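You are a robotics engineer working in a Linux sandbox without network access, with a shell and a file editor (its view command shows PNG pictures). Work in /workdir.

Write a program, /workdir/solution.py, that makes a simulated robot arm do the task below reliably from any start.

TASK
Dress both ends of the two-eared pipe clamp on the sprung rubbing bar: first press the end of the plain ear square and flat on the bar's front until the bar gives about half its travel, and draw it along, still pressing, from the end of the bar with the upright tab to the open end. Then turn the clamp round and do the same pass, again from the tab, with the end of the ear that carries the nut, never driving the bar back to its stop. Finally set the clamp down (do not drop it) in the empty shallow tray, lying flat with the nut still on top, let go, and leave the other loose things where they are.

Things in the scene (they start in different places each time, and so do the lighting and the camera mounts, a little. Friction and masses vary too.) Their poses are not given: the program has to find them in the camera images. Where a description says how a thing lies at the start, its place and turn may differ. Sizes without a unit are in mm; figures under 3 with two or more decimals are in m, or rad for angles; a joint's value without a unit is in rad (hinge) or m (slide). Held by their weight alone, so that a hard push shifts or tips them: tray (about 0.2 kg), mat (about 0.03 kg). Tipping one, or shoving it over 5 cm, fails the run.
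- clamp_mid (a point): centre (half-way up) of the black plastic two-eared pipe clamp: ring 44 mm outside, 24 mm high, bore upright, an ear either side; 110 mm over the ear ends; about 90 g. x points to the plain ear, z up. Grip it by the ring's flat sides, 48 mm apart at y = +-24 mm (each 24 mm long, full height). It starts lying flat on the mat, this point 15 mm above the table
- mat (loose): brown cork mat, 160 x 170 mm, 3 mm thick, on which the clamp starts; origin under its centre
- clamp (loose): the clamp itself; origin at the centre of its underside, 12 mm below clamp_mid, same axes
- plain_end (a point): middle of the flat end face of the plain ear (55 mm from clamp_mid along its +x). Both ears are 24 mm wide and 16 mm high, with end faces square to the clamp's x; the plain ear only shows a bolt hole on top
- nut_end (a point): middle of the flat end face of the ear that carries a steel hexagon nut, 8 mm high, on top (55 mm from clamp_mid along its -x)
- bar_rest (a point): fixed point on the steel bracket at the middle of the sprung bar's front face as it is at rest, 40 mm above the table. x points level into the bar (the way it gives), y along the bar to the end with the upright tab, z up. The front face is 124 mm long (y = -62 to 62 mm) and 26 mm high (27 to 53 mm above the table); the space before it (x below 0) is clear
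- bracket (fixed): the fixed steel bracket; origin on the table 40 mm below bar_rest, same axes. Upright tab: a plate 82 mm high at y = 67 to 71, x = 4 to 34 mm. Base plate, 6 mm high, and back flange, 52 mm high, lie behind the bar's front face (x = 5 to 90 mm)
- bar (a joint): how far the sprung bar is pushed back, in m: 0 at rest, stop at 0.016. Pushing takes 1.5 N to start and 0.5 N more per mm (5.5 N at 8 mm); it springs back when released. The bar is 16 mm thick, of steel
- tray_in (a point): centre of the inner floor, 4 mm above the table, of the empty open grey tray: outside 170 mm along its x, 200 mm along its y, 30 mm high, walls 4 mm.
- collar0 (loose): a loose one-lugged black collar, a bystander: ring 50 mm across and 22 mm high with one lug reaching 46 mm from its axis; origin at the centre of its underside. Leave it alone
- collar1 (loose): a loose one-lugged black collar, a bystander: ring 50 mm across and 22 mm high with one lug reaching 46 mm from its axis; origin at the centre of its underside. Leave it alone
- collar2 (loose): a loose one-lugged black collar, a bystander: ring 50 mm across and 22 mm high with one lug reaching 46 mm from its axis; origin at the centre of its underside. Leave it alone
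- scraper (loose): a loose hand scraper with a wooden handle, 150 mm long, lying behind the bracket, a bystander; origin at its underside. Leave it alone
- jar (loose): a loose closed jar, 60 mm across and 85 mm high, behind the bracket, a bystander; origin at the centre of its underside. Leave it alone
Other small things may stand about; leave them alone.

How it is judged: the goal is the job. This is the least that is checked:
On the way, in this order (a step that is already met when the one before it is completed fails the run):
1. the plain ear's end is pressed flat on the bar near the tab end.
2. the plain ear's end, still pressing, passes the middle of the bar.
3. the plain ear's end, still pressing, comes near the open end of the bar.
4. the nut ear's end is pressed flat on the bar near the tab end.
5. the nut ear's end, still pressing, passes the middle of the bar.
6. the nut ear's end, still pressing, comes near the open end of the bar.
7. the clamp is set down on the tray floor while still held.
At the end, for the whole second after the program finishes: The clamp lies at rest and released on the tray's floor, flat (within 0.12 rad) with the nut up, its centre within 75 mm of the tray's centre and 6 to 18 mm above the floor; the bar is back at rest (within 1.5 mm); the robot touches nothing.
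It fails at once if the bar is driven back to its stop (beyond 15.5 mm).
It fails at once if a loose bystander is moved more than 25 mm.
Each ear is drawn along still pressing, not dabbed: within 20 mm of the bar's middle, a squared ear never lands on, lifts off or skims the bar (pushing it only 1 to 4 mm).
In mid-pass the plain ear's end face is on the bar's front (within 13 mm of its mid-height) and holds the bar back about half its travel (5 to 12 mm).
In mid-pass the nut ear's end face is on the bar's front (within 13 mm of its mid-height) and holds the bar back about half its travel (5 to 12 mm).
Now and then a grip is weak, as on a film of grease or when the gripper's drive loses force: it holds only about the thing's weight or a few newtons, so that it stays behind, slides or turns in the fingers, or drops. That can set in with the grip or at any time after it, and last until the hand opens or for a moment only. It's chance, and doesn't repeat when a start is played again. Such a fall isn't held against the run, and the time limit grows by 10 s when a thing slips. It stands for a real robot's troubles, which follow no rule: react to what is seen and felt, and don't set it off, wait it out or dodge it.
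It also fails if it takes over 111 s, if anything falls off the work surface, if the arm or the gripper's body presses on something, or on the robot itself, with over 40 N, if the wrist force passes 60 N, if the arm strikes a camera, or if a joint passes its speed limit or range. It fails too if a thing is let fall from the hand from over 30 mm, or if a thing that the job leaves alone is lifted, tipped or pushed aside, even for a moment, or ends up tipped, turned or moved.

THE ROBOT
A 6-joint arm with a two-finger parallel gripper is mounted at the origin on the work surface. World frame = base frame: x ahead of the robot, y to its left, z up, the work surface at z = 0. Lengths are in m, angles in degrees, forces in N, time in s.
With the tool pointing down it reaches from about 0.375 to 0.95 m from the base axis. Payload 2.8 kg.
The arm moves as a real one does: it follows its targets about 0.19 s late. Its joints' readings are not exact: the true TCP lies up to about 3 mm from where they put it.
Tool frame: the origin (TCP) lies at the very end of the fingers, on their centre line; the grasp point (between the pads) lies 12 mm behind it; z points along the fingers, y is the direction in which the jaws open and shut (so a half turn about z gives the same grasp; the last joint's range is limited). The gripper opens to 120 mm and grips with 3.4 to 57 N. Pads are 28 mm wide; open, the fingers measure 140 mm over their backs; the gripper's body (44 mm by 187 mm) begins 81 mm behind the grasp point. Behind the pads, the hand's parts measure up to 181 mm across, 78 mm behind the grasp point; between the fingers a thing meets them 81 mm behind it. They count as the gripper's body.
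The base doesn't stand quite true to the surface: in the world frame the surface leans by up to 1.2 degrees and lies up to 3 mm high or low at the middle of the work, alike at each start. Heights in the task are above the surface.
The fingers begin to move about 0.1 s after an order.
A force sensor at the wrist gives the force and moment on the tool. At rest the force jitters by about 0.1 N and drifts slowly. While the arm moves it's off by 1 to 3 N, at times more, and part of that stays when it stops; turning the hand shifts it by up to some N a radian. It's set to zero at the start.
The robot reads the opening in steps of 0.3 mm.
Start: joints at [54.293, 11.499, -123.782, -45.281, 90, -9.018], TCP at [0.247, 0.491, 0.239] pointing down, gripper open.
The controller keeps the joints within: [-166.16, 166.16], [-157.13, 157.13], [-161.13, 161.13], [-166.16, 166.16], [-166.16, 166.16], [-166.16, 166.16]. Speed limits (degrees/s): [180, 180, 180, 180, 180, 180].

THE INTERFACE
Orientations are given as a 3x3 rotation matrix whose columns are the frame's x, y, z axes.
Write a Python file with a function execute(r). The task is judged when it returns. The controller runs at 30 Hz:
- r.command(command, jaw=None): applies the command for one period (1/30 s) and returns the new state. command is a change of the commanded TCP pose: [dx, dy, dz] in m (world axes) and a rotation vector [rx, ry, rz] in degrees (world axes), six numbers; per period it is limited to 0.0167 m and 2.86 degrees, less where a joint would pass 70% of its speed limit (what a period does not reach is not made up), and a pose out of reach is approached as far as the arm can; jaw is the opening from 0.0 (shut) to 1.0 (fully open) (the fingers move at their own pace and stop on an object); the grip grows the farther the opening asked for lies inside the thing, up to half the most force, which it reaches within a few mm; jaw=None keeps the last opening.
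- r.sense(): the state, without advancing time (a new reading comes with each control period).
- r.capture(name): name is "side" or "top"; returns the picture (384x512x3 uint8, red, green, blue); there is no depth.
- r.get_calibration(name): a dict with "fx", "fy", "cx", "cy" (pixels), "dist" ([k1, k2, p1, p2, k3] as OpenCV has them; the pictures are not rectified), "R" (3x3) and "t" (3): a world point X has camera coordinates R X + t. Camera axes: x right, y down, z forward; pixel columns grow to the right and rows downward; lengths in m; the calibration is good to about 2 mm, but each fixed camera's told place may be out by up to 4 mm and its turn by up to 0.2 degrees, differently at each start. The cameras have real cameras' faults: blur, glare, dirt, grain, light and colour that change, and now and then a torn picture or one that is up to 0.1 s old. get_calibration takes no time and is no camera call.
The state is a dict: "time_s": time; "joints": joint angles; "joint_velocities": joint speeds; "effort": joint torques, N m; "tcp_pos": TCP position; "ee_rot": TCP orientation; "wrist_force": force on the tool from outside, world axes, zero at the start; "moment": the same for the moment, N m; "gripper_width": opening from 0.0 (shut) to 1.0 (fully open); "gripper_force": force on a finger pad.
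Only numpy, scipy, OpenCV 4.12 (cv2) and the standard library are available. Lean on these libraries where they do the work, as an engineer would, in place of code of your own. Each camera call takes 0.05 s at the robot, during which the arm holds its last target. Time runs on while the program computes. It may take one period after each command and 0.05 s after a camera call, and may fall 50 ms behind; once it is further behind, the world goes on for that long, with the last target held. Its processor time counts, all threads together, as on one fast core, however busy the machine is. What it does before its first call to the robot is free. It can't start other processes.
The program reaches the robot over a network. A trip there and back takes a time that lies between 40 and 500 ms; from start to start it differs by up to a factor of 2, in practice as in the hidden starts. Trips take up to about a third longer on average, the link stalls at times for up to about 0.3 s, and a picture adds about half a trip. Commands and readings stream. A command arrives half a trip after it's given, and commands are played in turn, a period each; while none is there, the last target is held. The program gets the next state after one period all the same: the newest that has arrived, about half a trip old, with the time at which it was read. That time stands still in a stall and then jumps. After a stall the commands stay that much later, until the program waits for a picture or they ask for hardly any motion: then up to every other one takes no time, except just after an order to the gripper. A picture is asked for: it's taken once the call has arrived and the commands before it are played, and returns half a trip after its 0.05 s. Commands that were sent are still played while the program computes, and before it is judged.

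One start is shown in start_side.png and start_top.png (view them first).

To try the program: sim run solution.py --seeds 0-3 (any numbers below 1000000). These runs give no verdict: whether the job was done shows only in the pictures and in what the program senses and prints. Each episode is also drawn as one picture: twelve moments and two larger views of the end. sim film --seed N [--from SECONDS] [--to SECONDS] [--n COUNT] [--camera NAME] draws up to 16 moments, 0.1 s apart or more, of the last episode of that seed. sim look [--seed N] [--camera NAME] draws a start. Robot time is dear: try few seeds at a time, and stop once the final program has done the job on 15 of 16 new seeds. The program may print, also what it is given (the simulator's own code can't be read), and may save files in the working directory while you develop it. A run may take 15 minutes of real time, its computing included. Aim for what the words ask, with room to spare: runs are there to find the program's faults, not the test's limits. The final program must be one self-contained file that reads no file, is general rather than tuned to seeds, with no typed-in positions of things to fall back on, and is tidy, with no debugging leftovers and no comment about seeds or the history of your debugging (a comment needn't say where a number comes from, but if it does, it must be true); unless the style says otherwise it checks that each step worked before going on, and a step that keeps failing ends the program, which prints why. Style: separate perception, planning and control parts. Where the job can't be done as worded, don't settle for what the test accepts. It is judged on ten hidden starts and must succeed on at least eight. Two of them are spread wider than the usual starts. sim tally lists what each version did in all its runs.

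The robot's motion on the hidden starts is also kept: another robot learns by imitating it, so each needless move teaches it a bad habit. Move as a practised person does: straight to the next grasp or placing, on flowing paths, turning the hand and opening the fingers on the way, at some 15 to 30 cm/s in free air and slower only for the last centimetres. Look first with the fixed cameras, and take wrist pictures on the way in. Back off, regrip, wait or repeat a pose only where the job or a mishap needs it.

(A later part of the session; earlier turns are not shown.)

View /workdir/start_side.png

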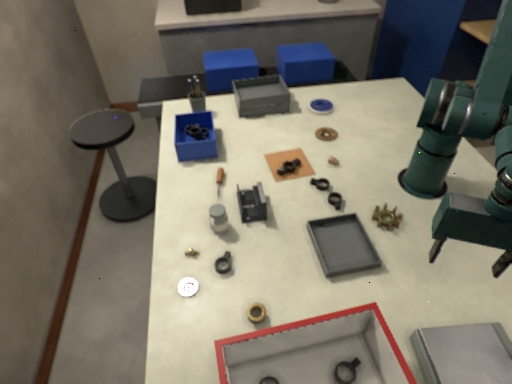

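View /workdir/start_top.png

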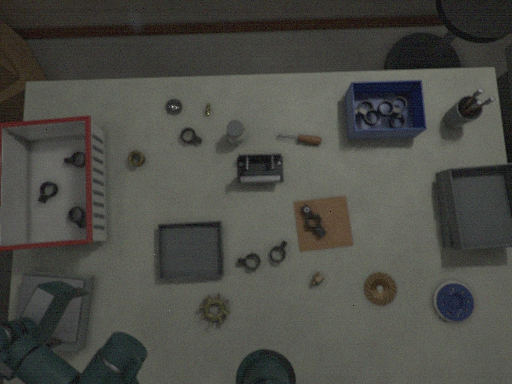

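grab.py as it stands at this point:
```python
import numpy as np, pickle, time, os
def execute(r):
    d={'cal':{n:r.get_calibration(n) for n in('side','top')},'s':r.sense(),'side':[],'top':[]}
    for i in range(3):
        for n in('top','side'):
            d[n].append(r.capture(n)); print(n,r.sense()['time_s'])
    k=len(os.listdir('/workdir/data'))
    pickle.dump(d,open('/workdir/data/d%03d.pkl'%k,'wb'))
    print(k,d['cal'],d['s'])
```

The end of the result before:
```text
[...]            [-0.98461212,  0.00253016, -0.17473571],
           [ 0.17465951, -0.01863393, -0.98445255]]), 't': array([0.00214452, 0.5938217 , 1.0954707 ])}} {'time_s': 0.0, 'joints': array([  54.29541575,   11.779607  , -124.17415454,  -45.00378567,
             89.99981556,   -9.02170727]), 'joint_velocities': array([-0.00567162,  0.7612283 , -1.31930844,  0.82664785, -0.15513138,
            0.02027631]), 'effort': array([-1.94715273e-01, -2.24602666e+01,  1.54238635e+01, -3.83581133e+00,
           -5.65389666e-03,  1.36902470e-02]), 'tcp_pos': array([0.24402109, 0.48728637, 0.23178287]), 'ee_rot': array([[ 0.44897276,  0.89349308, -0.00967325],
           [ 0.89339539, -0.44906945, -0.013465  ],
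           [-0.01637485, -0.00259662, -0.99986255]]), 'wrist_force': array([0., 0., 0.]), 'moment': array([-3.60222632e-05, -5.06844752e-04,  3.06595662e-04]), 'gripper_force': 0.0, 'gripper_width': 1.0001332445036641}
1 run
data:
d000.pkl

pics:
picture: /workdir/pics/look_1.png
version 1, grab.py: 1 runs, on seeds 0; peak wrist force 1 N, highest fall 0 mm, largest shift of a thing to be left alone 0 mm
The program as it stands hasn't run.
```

```bash
cd /workdir; sim run grab.py --seeds 1-15 | grep -E "seed|top 0\.|side 1" | head -70; ls data pics
```

View /workdir/pics/look_1.png

```text
seed 1: ran (2.75 s)
    top 0.1833
    top 0.6583
    side 1.3917
seed 2: ran (2.74 s)
    top 0.1667
    top 0.6583
    side 1.375
seed 3: ran (3.38 s)
    top 0.25
    top 0.925
    side 1.2583
    side 1.9833
seed 4: ran (2.81 s)
    top 0.175
    top 0.6833
    side 1.4417
seed 5: ran (3.45 s)
    top 0.2333
    top 0.9583
    side 1.3417
seed 6: ran (3.58 s)
    top 0.2583
    top 0.95
    side 1.4333
seed 7: ran (3.01 s)
    top 0.2083
    top 0.7583
    side 1.0583
    side 1.6417
seed 8: ran (3.45 s)
    top 0.25
    side 1.375
seed 9: ran (2.93 s)
    top 0.2083
    top 0.725
    side 1.0083
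    side 1.5583
seed 10: ran (3.35 s)
    top 0.25
    top 0.9083
    side 1.2667
    side 1.9583
seed 11: ran (3.4 s)
    top 0.2333
    top 0.95
    side 1.3083
    side 1.9917
seed 12: ran (2.79 s)
    top 0.1667
    top 0.6833
    side 1.4333
seed 13: ran (3.11 s)
    top 0.2167
    top 0.8333
    side 1.1333
    side 1.725
seed 14: ran (3.58 s)
    top 0.275
    side 1.425
seed 15: ran (3.03 s)
    top 0.2083
    top 0.7917
    side 1.075
    side 1.65
data:
d000.pkl
d001.pkl
d002.pkl
d003.pkl
d004.pkl
d005.pkl
d006.pkl
d007.pkl
d008.pkl
d009.pkl
d010.pkl
d011.pkl
d012.pkl
d013.pkl
d014.pkl
d015.pkl

pics:
look_1.png
```

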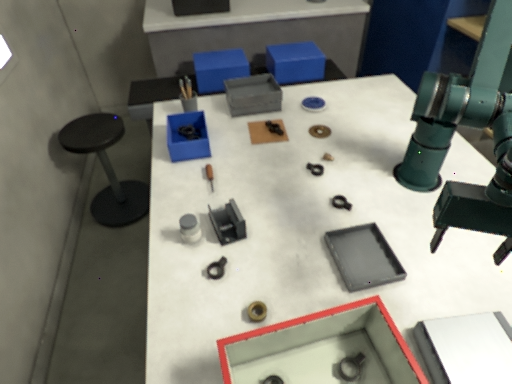

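```bash
cd /workdir; cat > v.py <<'E'
import numpy as np,cv2,pickle
def load(k): return pickle.load(open('data/d%03d.pkl'%k,'rb'))
def proj(c,P):
    P=np.asarray(P,float); sh=P.shape[:-1]
    K=np.array([[c['fx'],0,c['cx']],[0,c['fy'],c['cy']],[0,0,1]])
    return cv2.projectPoints(P.reshape(-1,3),cv2.Rodrigues(c['R'])[0],c['t'],K,c['dist'])[0].reshape(*sh,2)
def ortho(c,im,x0,x1,y0,y1,s,z=0):
    X,Y=np.meshgrid(np.arange(x1,x0,-s),np.arange(y1,y0,-s),indexing='ij')
    uv=proj(c,np.stack([X,Y,X*0+z],-1)).astype(np.float32)
    return cv2.remap(im,uv[...,0],uv[...,1],cv2.INTER_CUBIC)
if __name__=='__main__':
  for n in('top','side'):
    T=[]
    for k in range(16):
        d=load(k); T.append(ortho(d['cal'][n],d[n][0],.2,.95,-.5,.5,.002))
    cv2.imwrite('pics/o_%s.png'%n,np.vstack([np.hstack(T[i:i+4]) for i in range(0,16,4)])[...,::-1])
E
python3 v.py
```

View /workdir/pics/o_top.png

View /workdir/pics/o_side.png

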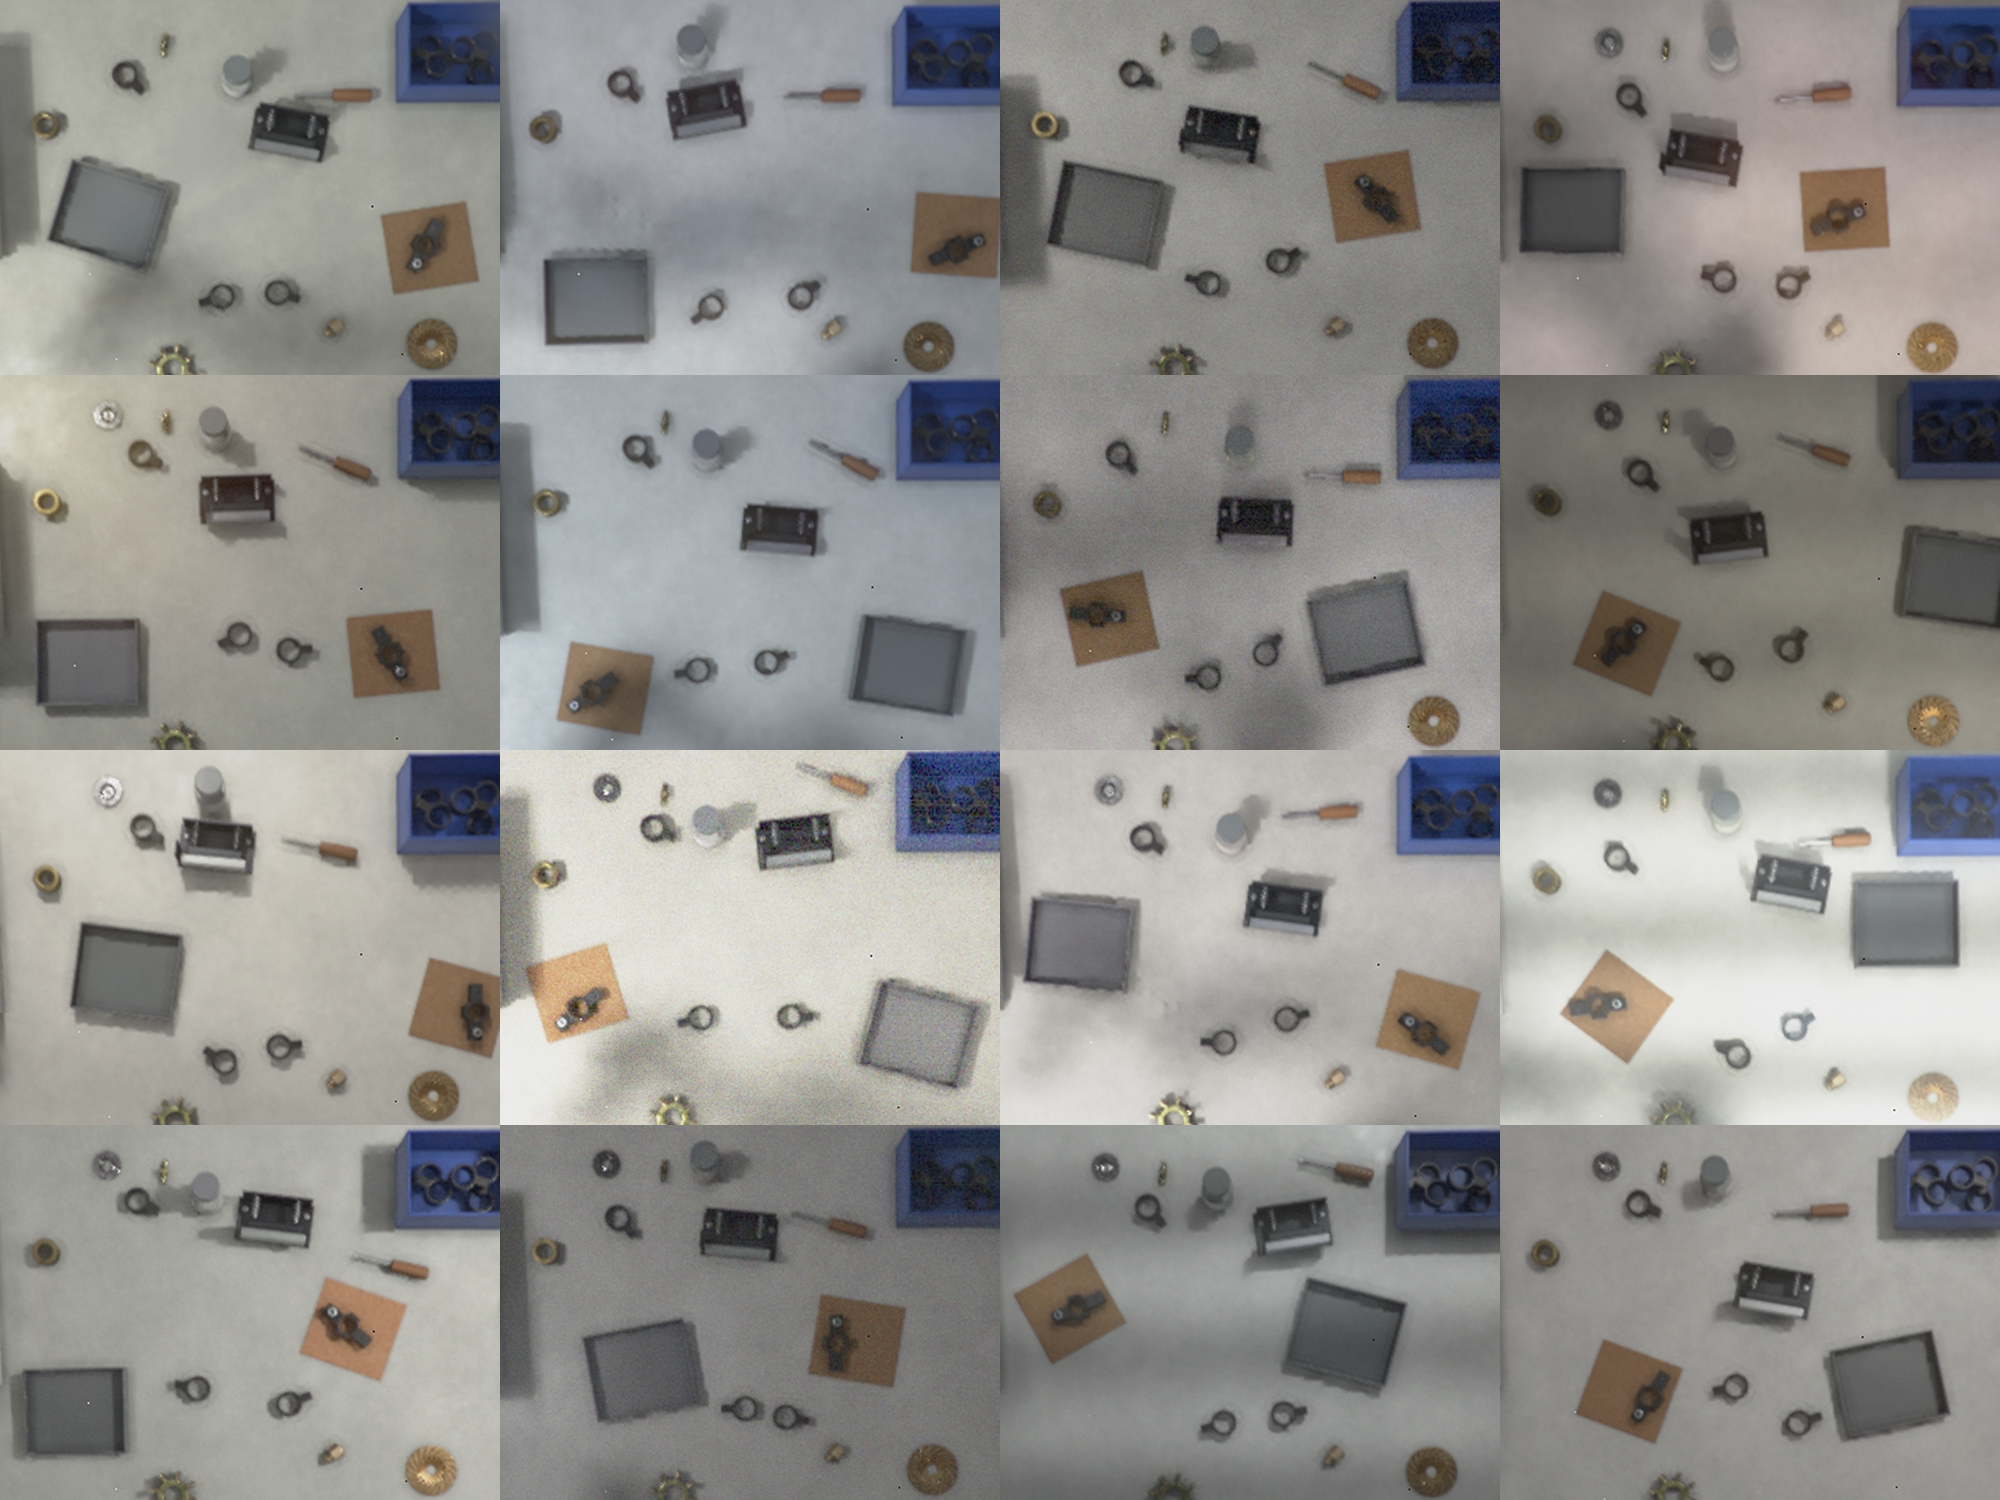

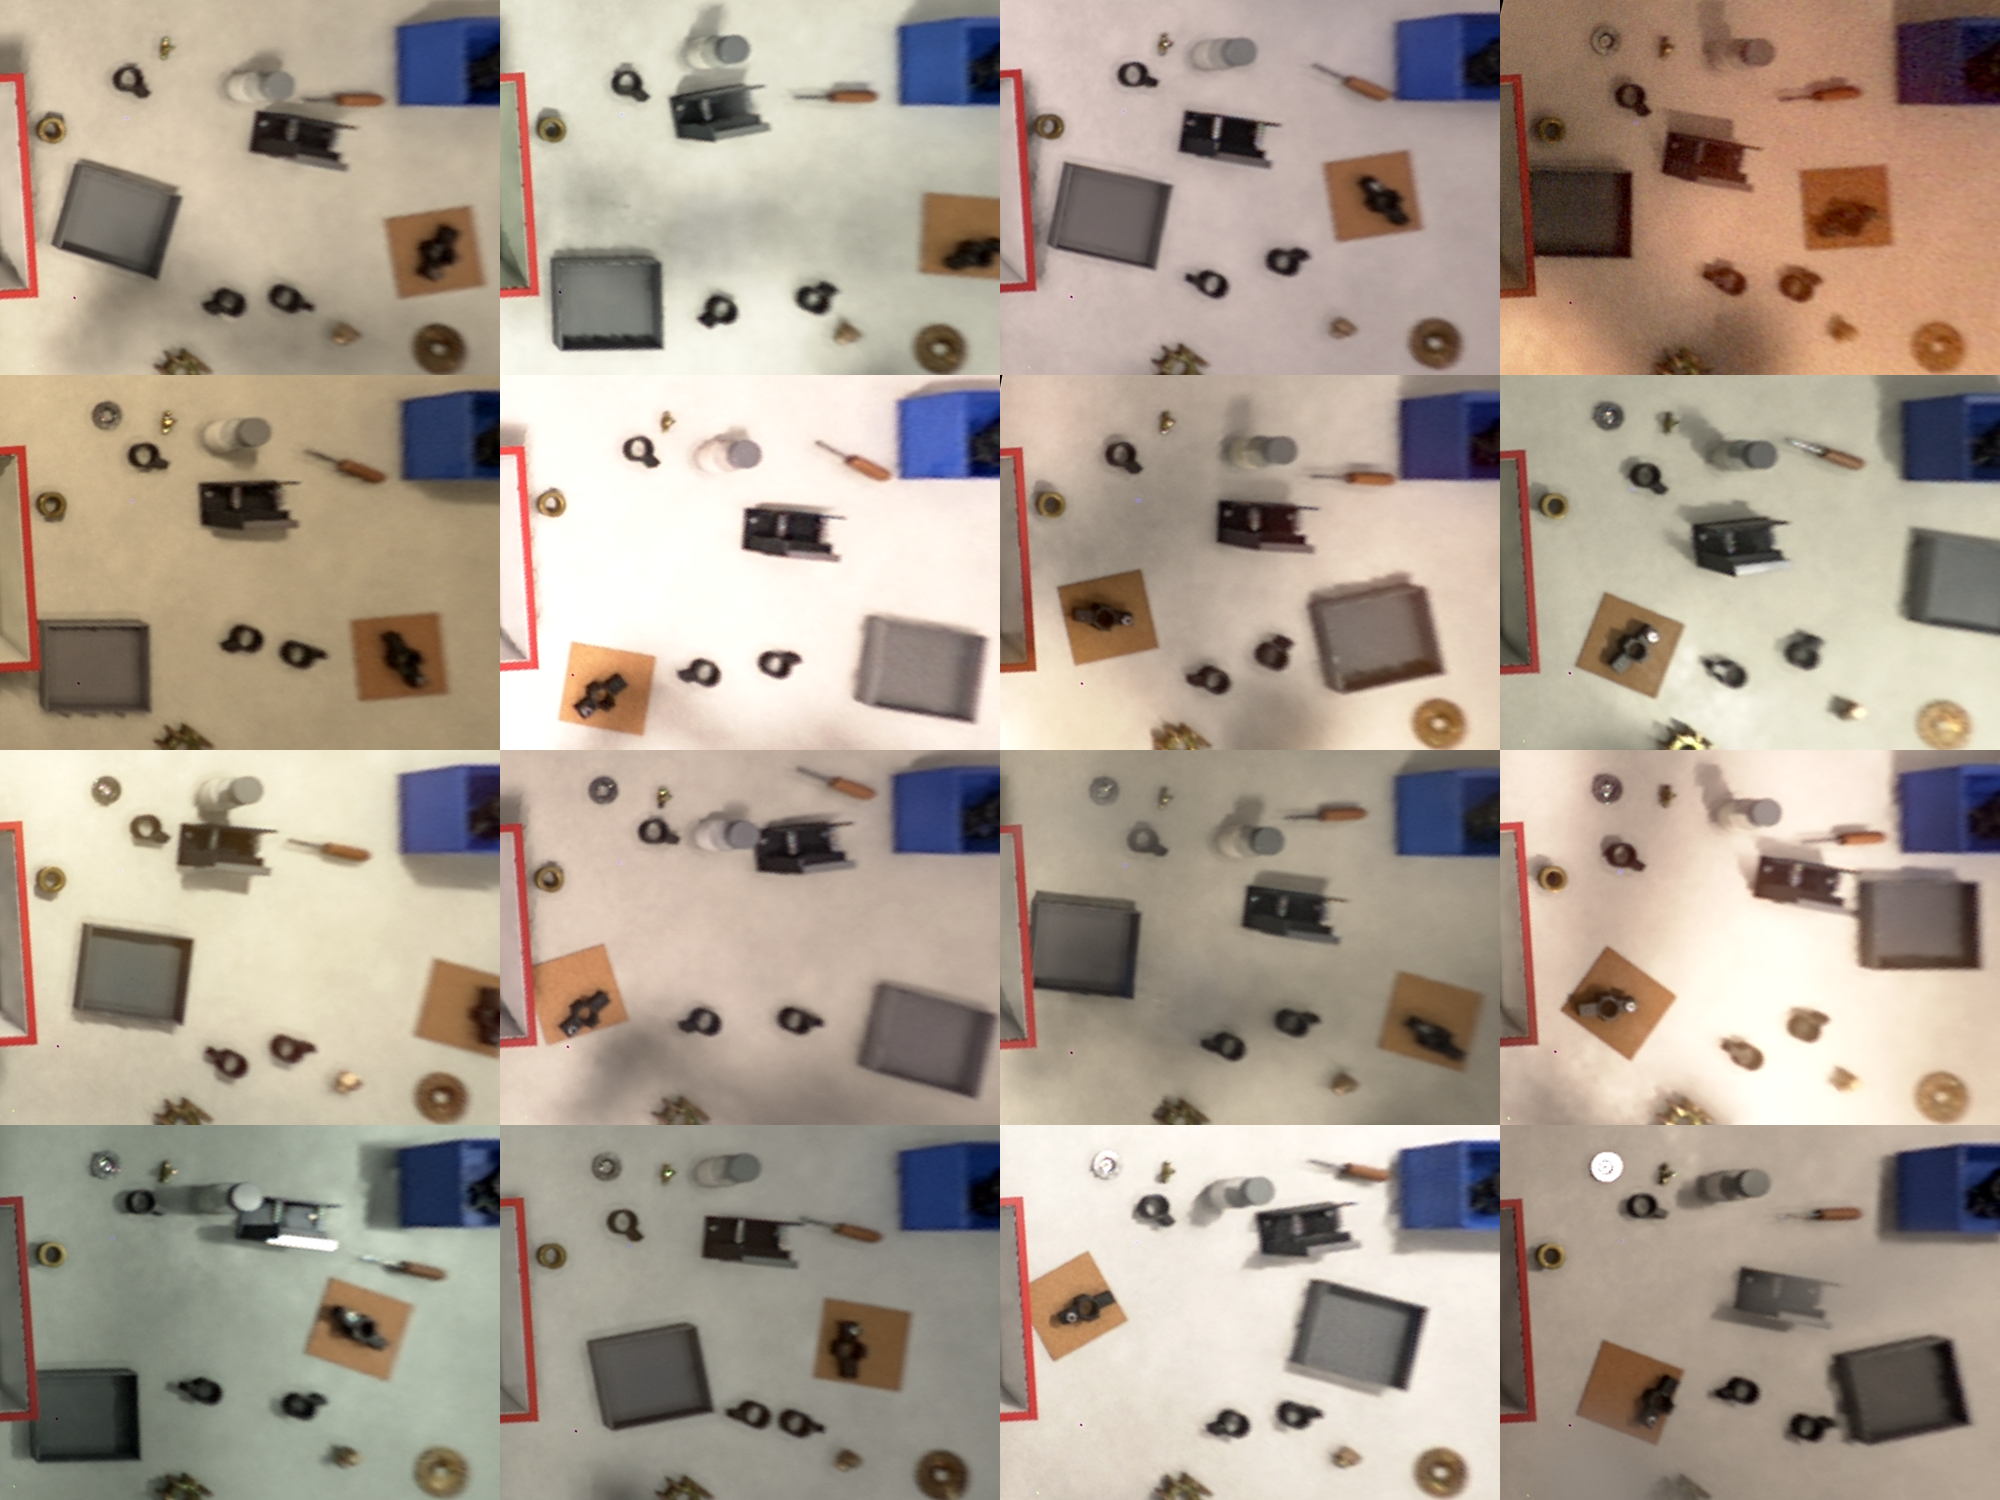

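```bash
cd /workdir; cat > z.py <<'E'
from v import *
B=[(288,130),(708,108),(1220,133),(1700,157),(238,498),(780,530),(1255,520),(1728,537),(215,845),(795,842),(1283,907),(1792,883),(275,1218),(740,1233),(1293,1227),(1775,1290)]
C=[(428,243),(963,250),(1378,198),(1840,215),(390,655),(595,690),(1097,613),(1627,640),(475,1012),(583,1008),(1424,1033),(1600,1003),(345,1325),(838,1342),(1077,1307),(1650,1398)]
def w(p): return .95-(p[1]%375)*.002,.5-(p[0]%500)*.002
if __name__=='__main__':
 for nm,L,h in(('b',B,.11),('c',C,.08)):
  for n in('top','side'):
    T=[]
    for k in range(16):
        d=load(k);x,y=w(L[k]); im=np.mean(d[n],0).astype(np.float32)
        o=ortho(d['cal'][n],im,x-h,x+h,y-h,y+h,h/200,.012)[:400,:400]
        T.append((255*np.clip(o/np.percentile(o,99),0,1)**.7).astype(np.uint8))
    cv2.imwrite('pics/z%s_%s.png'%(nm,n),np.vstack([np.hstack(T[i:i+4]) for i in range(0,16,4)])[...,::-1])
E
python3 z.py
```

View /workdir/pics/zb_top.png

View /workdir/pics/zc_top.png

View /workdir/pics/zb_side.png

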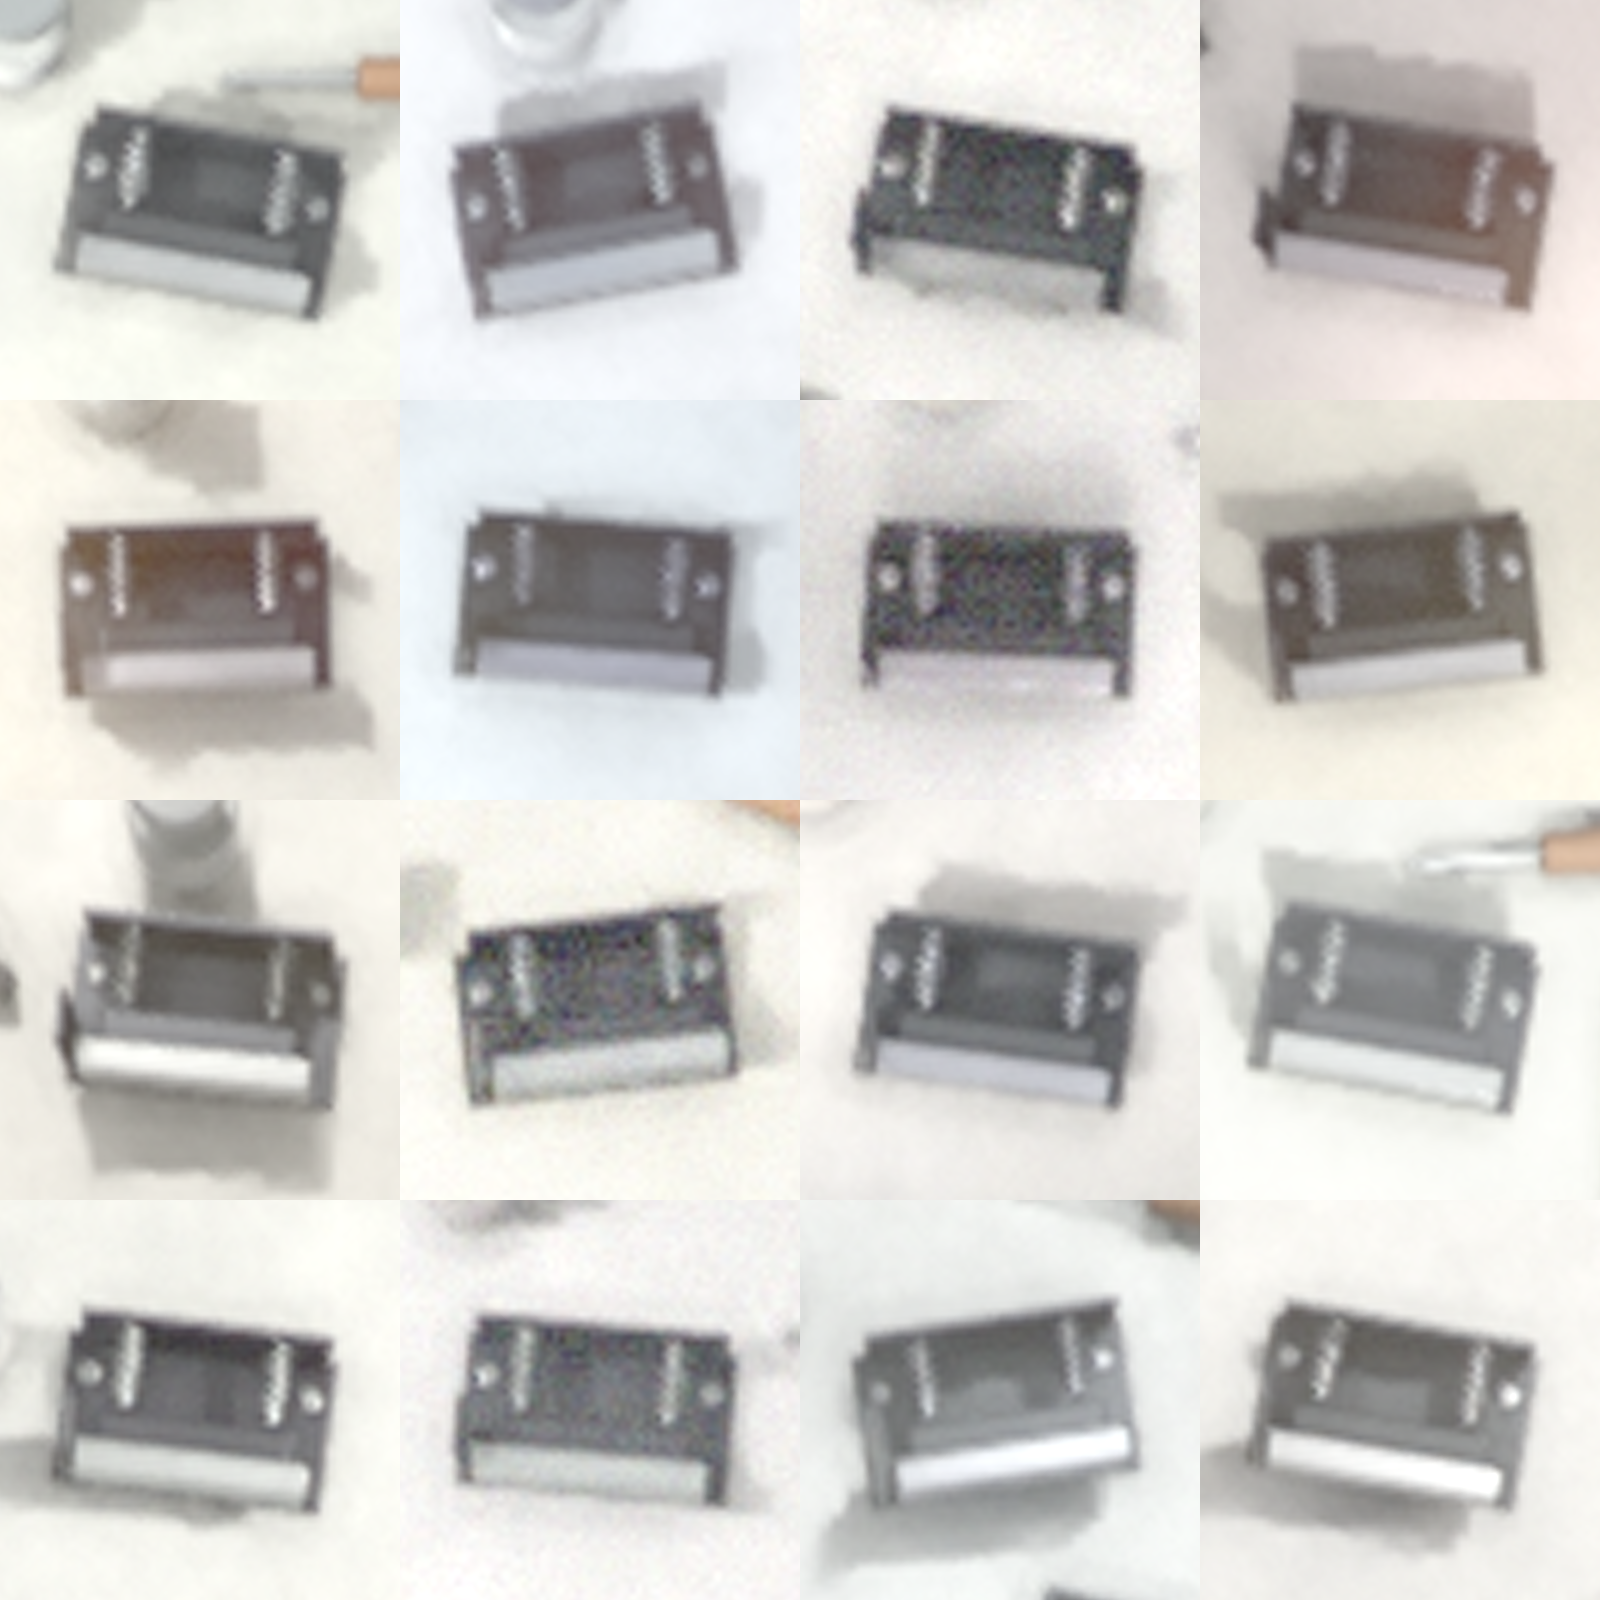

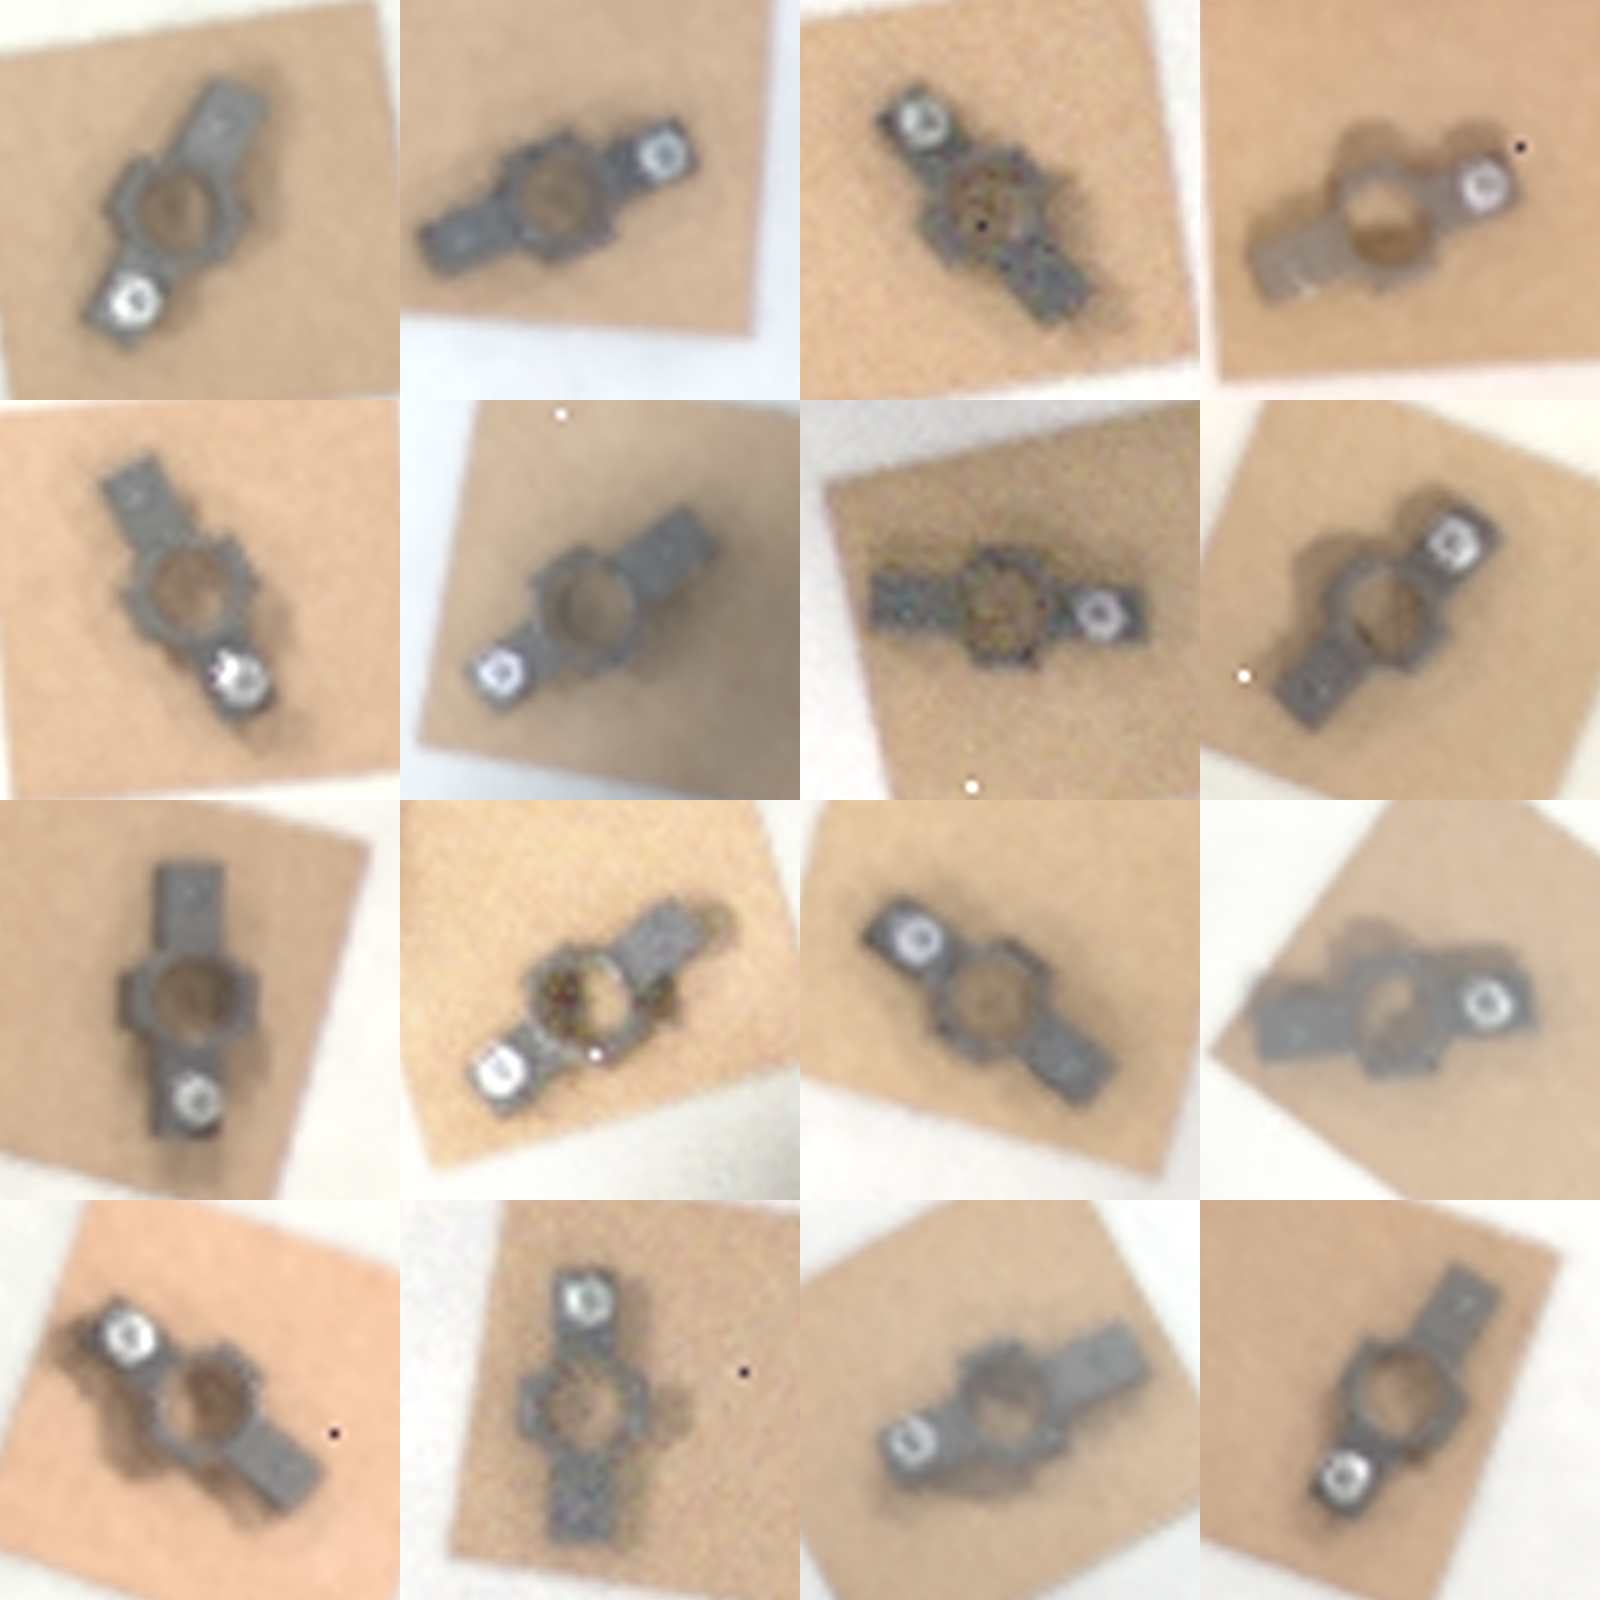

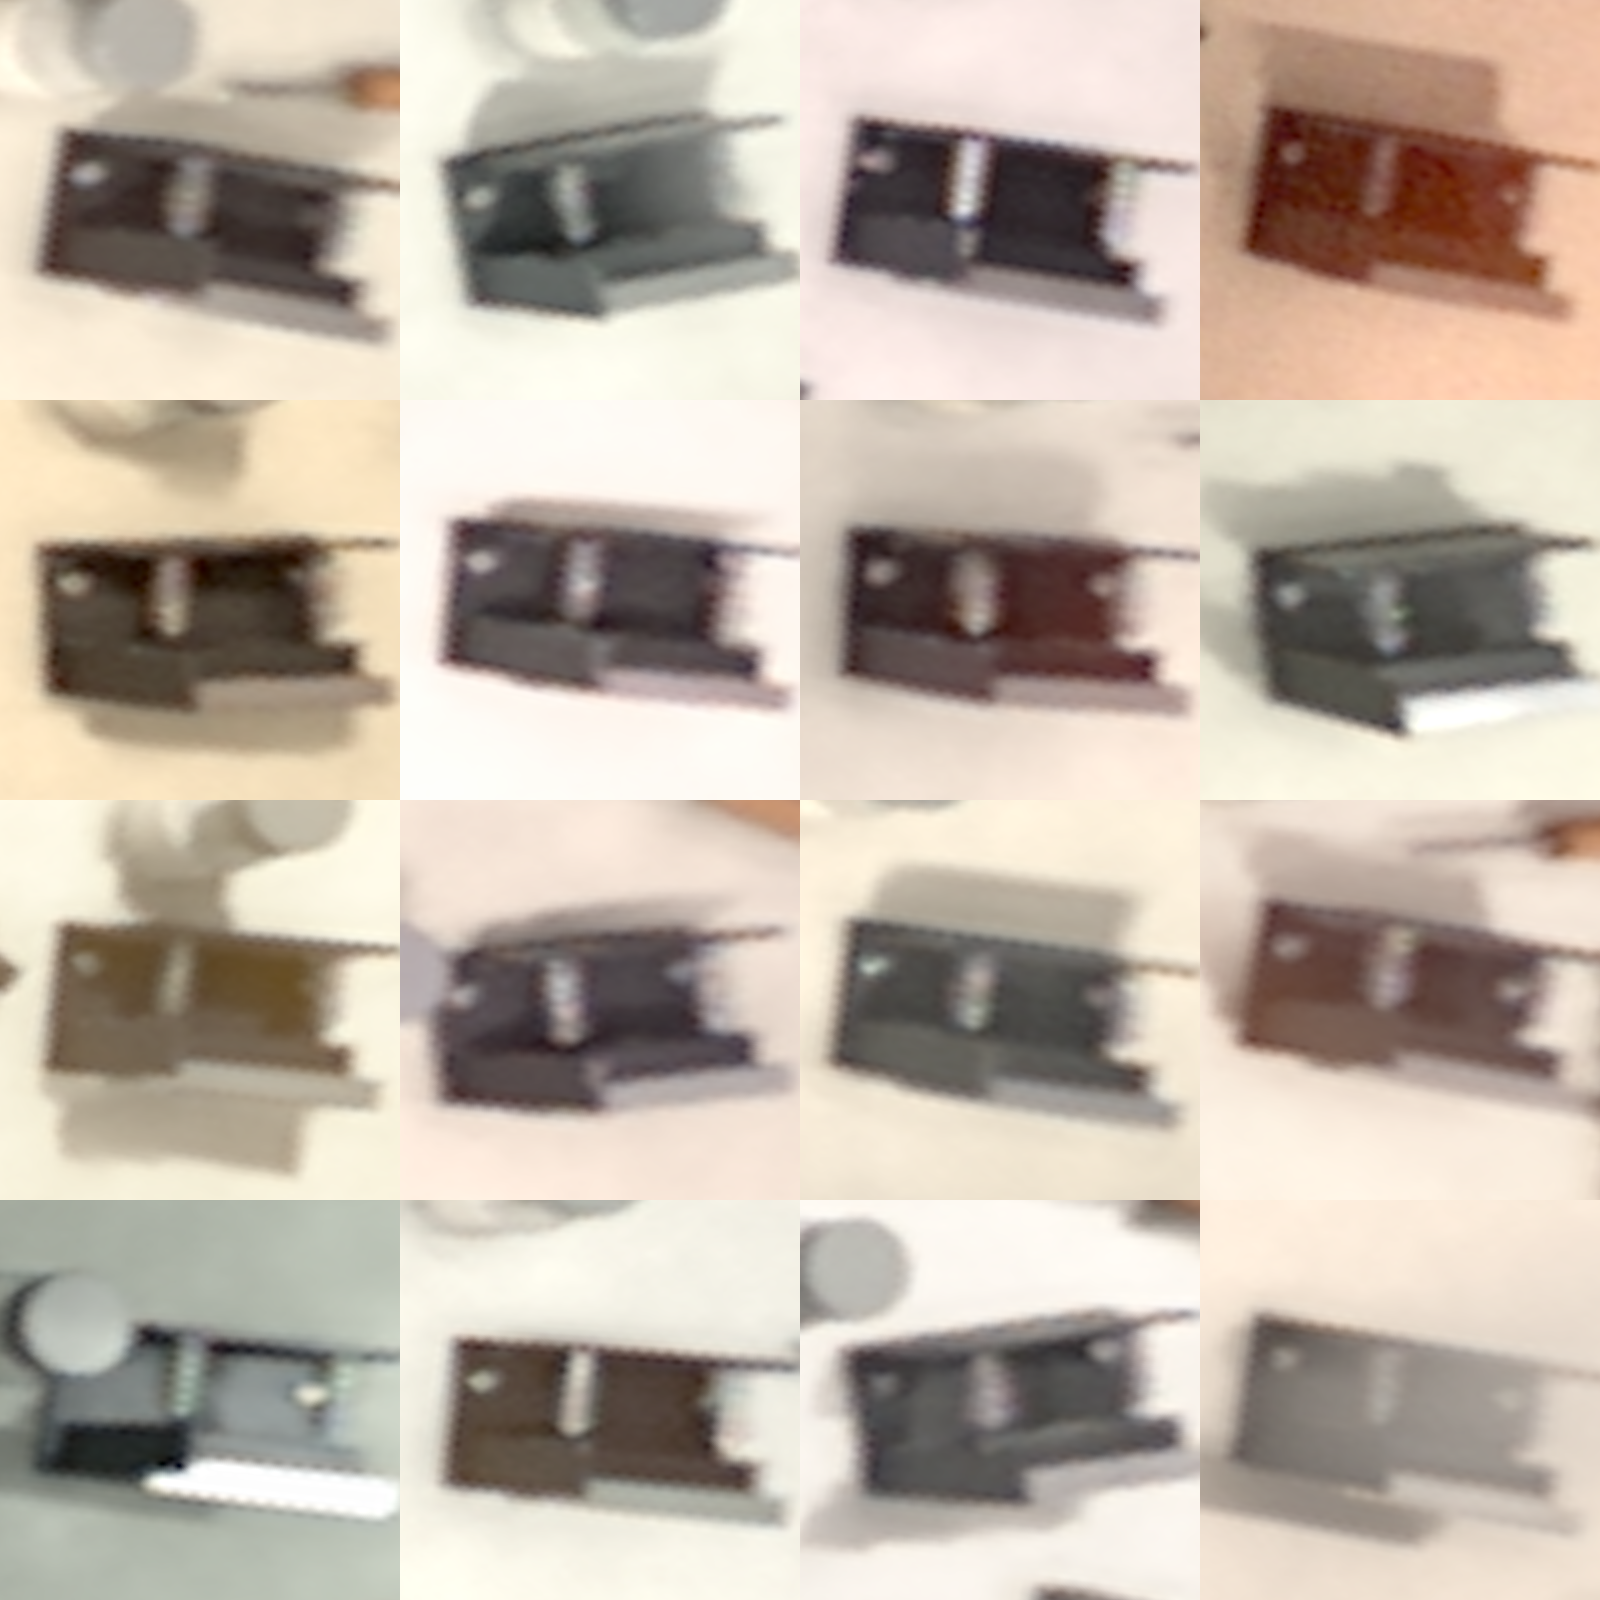

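```bash
cd /workdir; cat > probe.py <<'E'
import numpy as np, pickle, os
from scipy.spatial.transform import Rotation as Ro
def execute(r):
    s=r.sense(); L=[]
    st={'p':s['tcp_pos'].copy(),'R':Ro.from_matrix(s['ee_rot'])}
    def step(p,R,jaw=None,tag=''):
        s=r.command(np.r_[p-st['p'],(R*st['R'].inv()).as_rotvec(degrees=True)],jaw)
        st['p']=p.copy();st['R']=R; L.append(dict(s,cp=p.copy(),cR=R.as_matrix(),tag=tag)); return s
    def hold(n,jaw=None):
        for i in range(n): s=step(st['p'],st['R'],jaw,'hold')
        return s
    def move(p,yaw,v=.2):
        p=np.array(p);p0=st['p'].copy();R0=st['R'];R=Ro.from_euler('z',yaw,degrees=True)*Ro.from_euler('x',180,degrees=True)
        rv=(R*R0.inv()).as_rotvec()
        n=int(30*max(np.linalg.norm(p-p0)/v*1.5,np.degrees(np.linalg.norm(rv))/50,.4))
        for i in range(1,n+1):
            u=i/n;u=u*u*(3-2*u); step(p0+u*(p-p0),Ro.from_rotvec(rv*u)*R0,tag='move')
    hold(20,0.3)
    for x,y in [(.38,.27),(.68,.22),(.52,0),(.64,-.28),(.42,-.17)]:
        move([x,y,.09],0);move([x,y,.025],0); s=hold(20); f0=s['wrist_force'][2]
        for i in range(200):
            s=step(st['p']+[0,0,-.0003],st['R'],tag='down')
            if s['wrist_force'][2]-f0>5: break
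        print(x,y,s['tcp_pos'],st['p'],s['wrist_force'])
        move([x,y,.09],0)
    move([.5,0,.07],0);hold(30)
    for v in(.01,.02):
        for i in range(60): step(st['p']+[v/30,0,0],st['R'],tag='x')
        hold(30)
    for i in range(60): step(st['p']+[0,-.05/30,0],st['R'],tag='y')
    hold(30)
    pickle.dump(L,open('/workdir/probe.pkl','wb'))
E
sim run probe.py --seeds 0; cat > pl.py <<'E'
import numpy as np,cv2
def plot(rows,name,W=1800,H=200):
    out=[]
    for title,t,Y in rows:
        Y=np.array(Y,float).reshape(len(t),-1);t=np.array(t);im=np.full((H,W,3),255,np.uint8)
        lo,hi=np.nanmin(Y),np.nanmax(Y);hi+=1e-9
        st=10**np.floor(np.log10((hi-lo)/2)); st*= 2 if (hi-lo)/st>10 else 1
        fy=lambda v:H-8-(v-lo)/(hi-lo)*(H-16); fx=lambda v:50+(v-t.min())/(t.max()-t.min())*(W-55)
        for g in np.arange(np.ceil(lo/st)*st,hi,st):
            cv2.line(im,(50,int(fy(g))),(W,int(fy(g))),(220,)*3);cv2.putText(im,'%.4g'%g,(0,int(fy(g))+4),0,.4,(0,0,0))
        for g in np.arange(np.ceil(t.min()),t.max()):
            cv2.line(im,(int(fx(g)),0),(int(fx(g)),H),(230,)*3);cv2.putText(im,'%d'%g,(int(fx(g)),H-2),0,.35,(0,0,0))
        for y,c in zip(Y.T,[(0,0,255),(0,160,0),(255,0,0),(0,0,0),(200,0,200),(0,160,200)]):
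            cv2.polylines(im,[np.c_[fx(t),fy(y)].astype(np.int32)],False,c,1,cv2.LINE_AA)
        cv2.putText(im,title,(60,14),0,.5,(0,0,0));cv2.line(im,(0,H-1),(W,H-1),(0,0,0));out.append(im)
    cv2.imwrite(name,np.vstack(out))
E
cat > p1.py <<'E'
from pl import *;import pickle
from scipy.spatial.transform import Rotation as Ro
L=pickle.load(open('probe.pkl','rb'));g=lambda k:np.array([l[k] for l in L]);t=np.arange(len(L))/30
re=(Ro.from_matrix(g('ee_rot'))*Ro.from_matrix(g('cR')).inv()).as_rotvec(degrees=True)
plot([('pos',t,g('tcp_pos')),('err',t,np.clip((g('tcp_pos')-g('cp'))*1e3,-12,12)),('rot',t,np.clip(re,-2,2)),('F',t,np.clip(g('wrist_force'),-8,8)),('M',t,np.clip(g('moment'),-1,1)),('age',t,g('time_s')-t),('qd',t,np.clip(g('joint_velocities'),-8,8))],'pics/p.png')
E
python3 p1.py
```

View /workdir/pics/p.png

```text
seed 0: stopped at 31.71 s: the force at the wrist passed 60 N (31.71 s)
  peaks (forces smoothed over 0.04 s; joint_speed as a share of its limit): {'wrist_N': 60.55, 'joint_speed': 0.23}
  printed:
    0.38 0.27 [0.38321367 0.27389053 0.0012557 ] [ 0.38    0.27   -0.0092] [-1.50397218 -0.8173045   5.8007544 ]
    0.68 0.22 [ 0.68326035  0.22360735 -0.00189386] [ 0.68    0.22   -0.0128] [-6.2916378  -1.09510401 10.32176731]
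    0.52 0 [0.52305401 0.00393131 0.00383822] [ 0.52   0.    -0.008] [-1.55335696  0.70126182  5.7594286 ]
    0.64 -0.28 [ 0.64308571 -0.275935    0.00662722] [ 0.64   -0.28   -0.0062] [-5.3911669   3.69647172  9.9172794 ]
seed 0 drawn, picture: /workdir/pics/film_17_0.png
1 run
Traceback (most recent call last):
  File "/workdir/p1.py", line 3, in <module>
    L=pickle.load(open('probe.pkl','rb'));g=lambda k:np.array([l[k] for l in L]);t=np.arange(len(L))/30
                  ~~~~^^^^^^^^^^^^^^^^^^
FileNotFoundError: [Errno 2] No such file or directory: 'probe.pkl'
```

```text
The path /workdir/pics/p.png does not exist. Please provide a valid path.
```

View /workdir/pics/film_17_0.png

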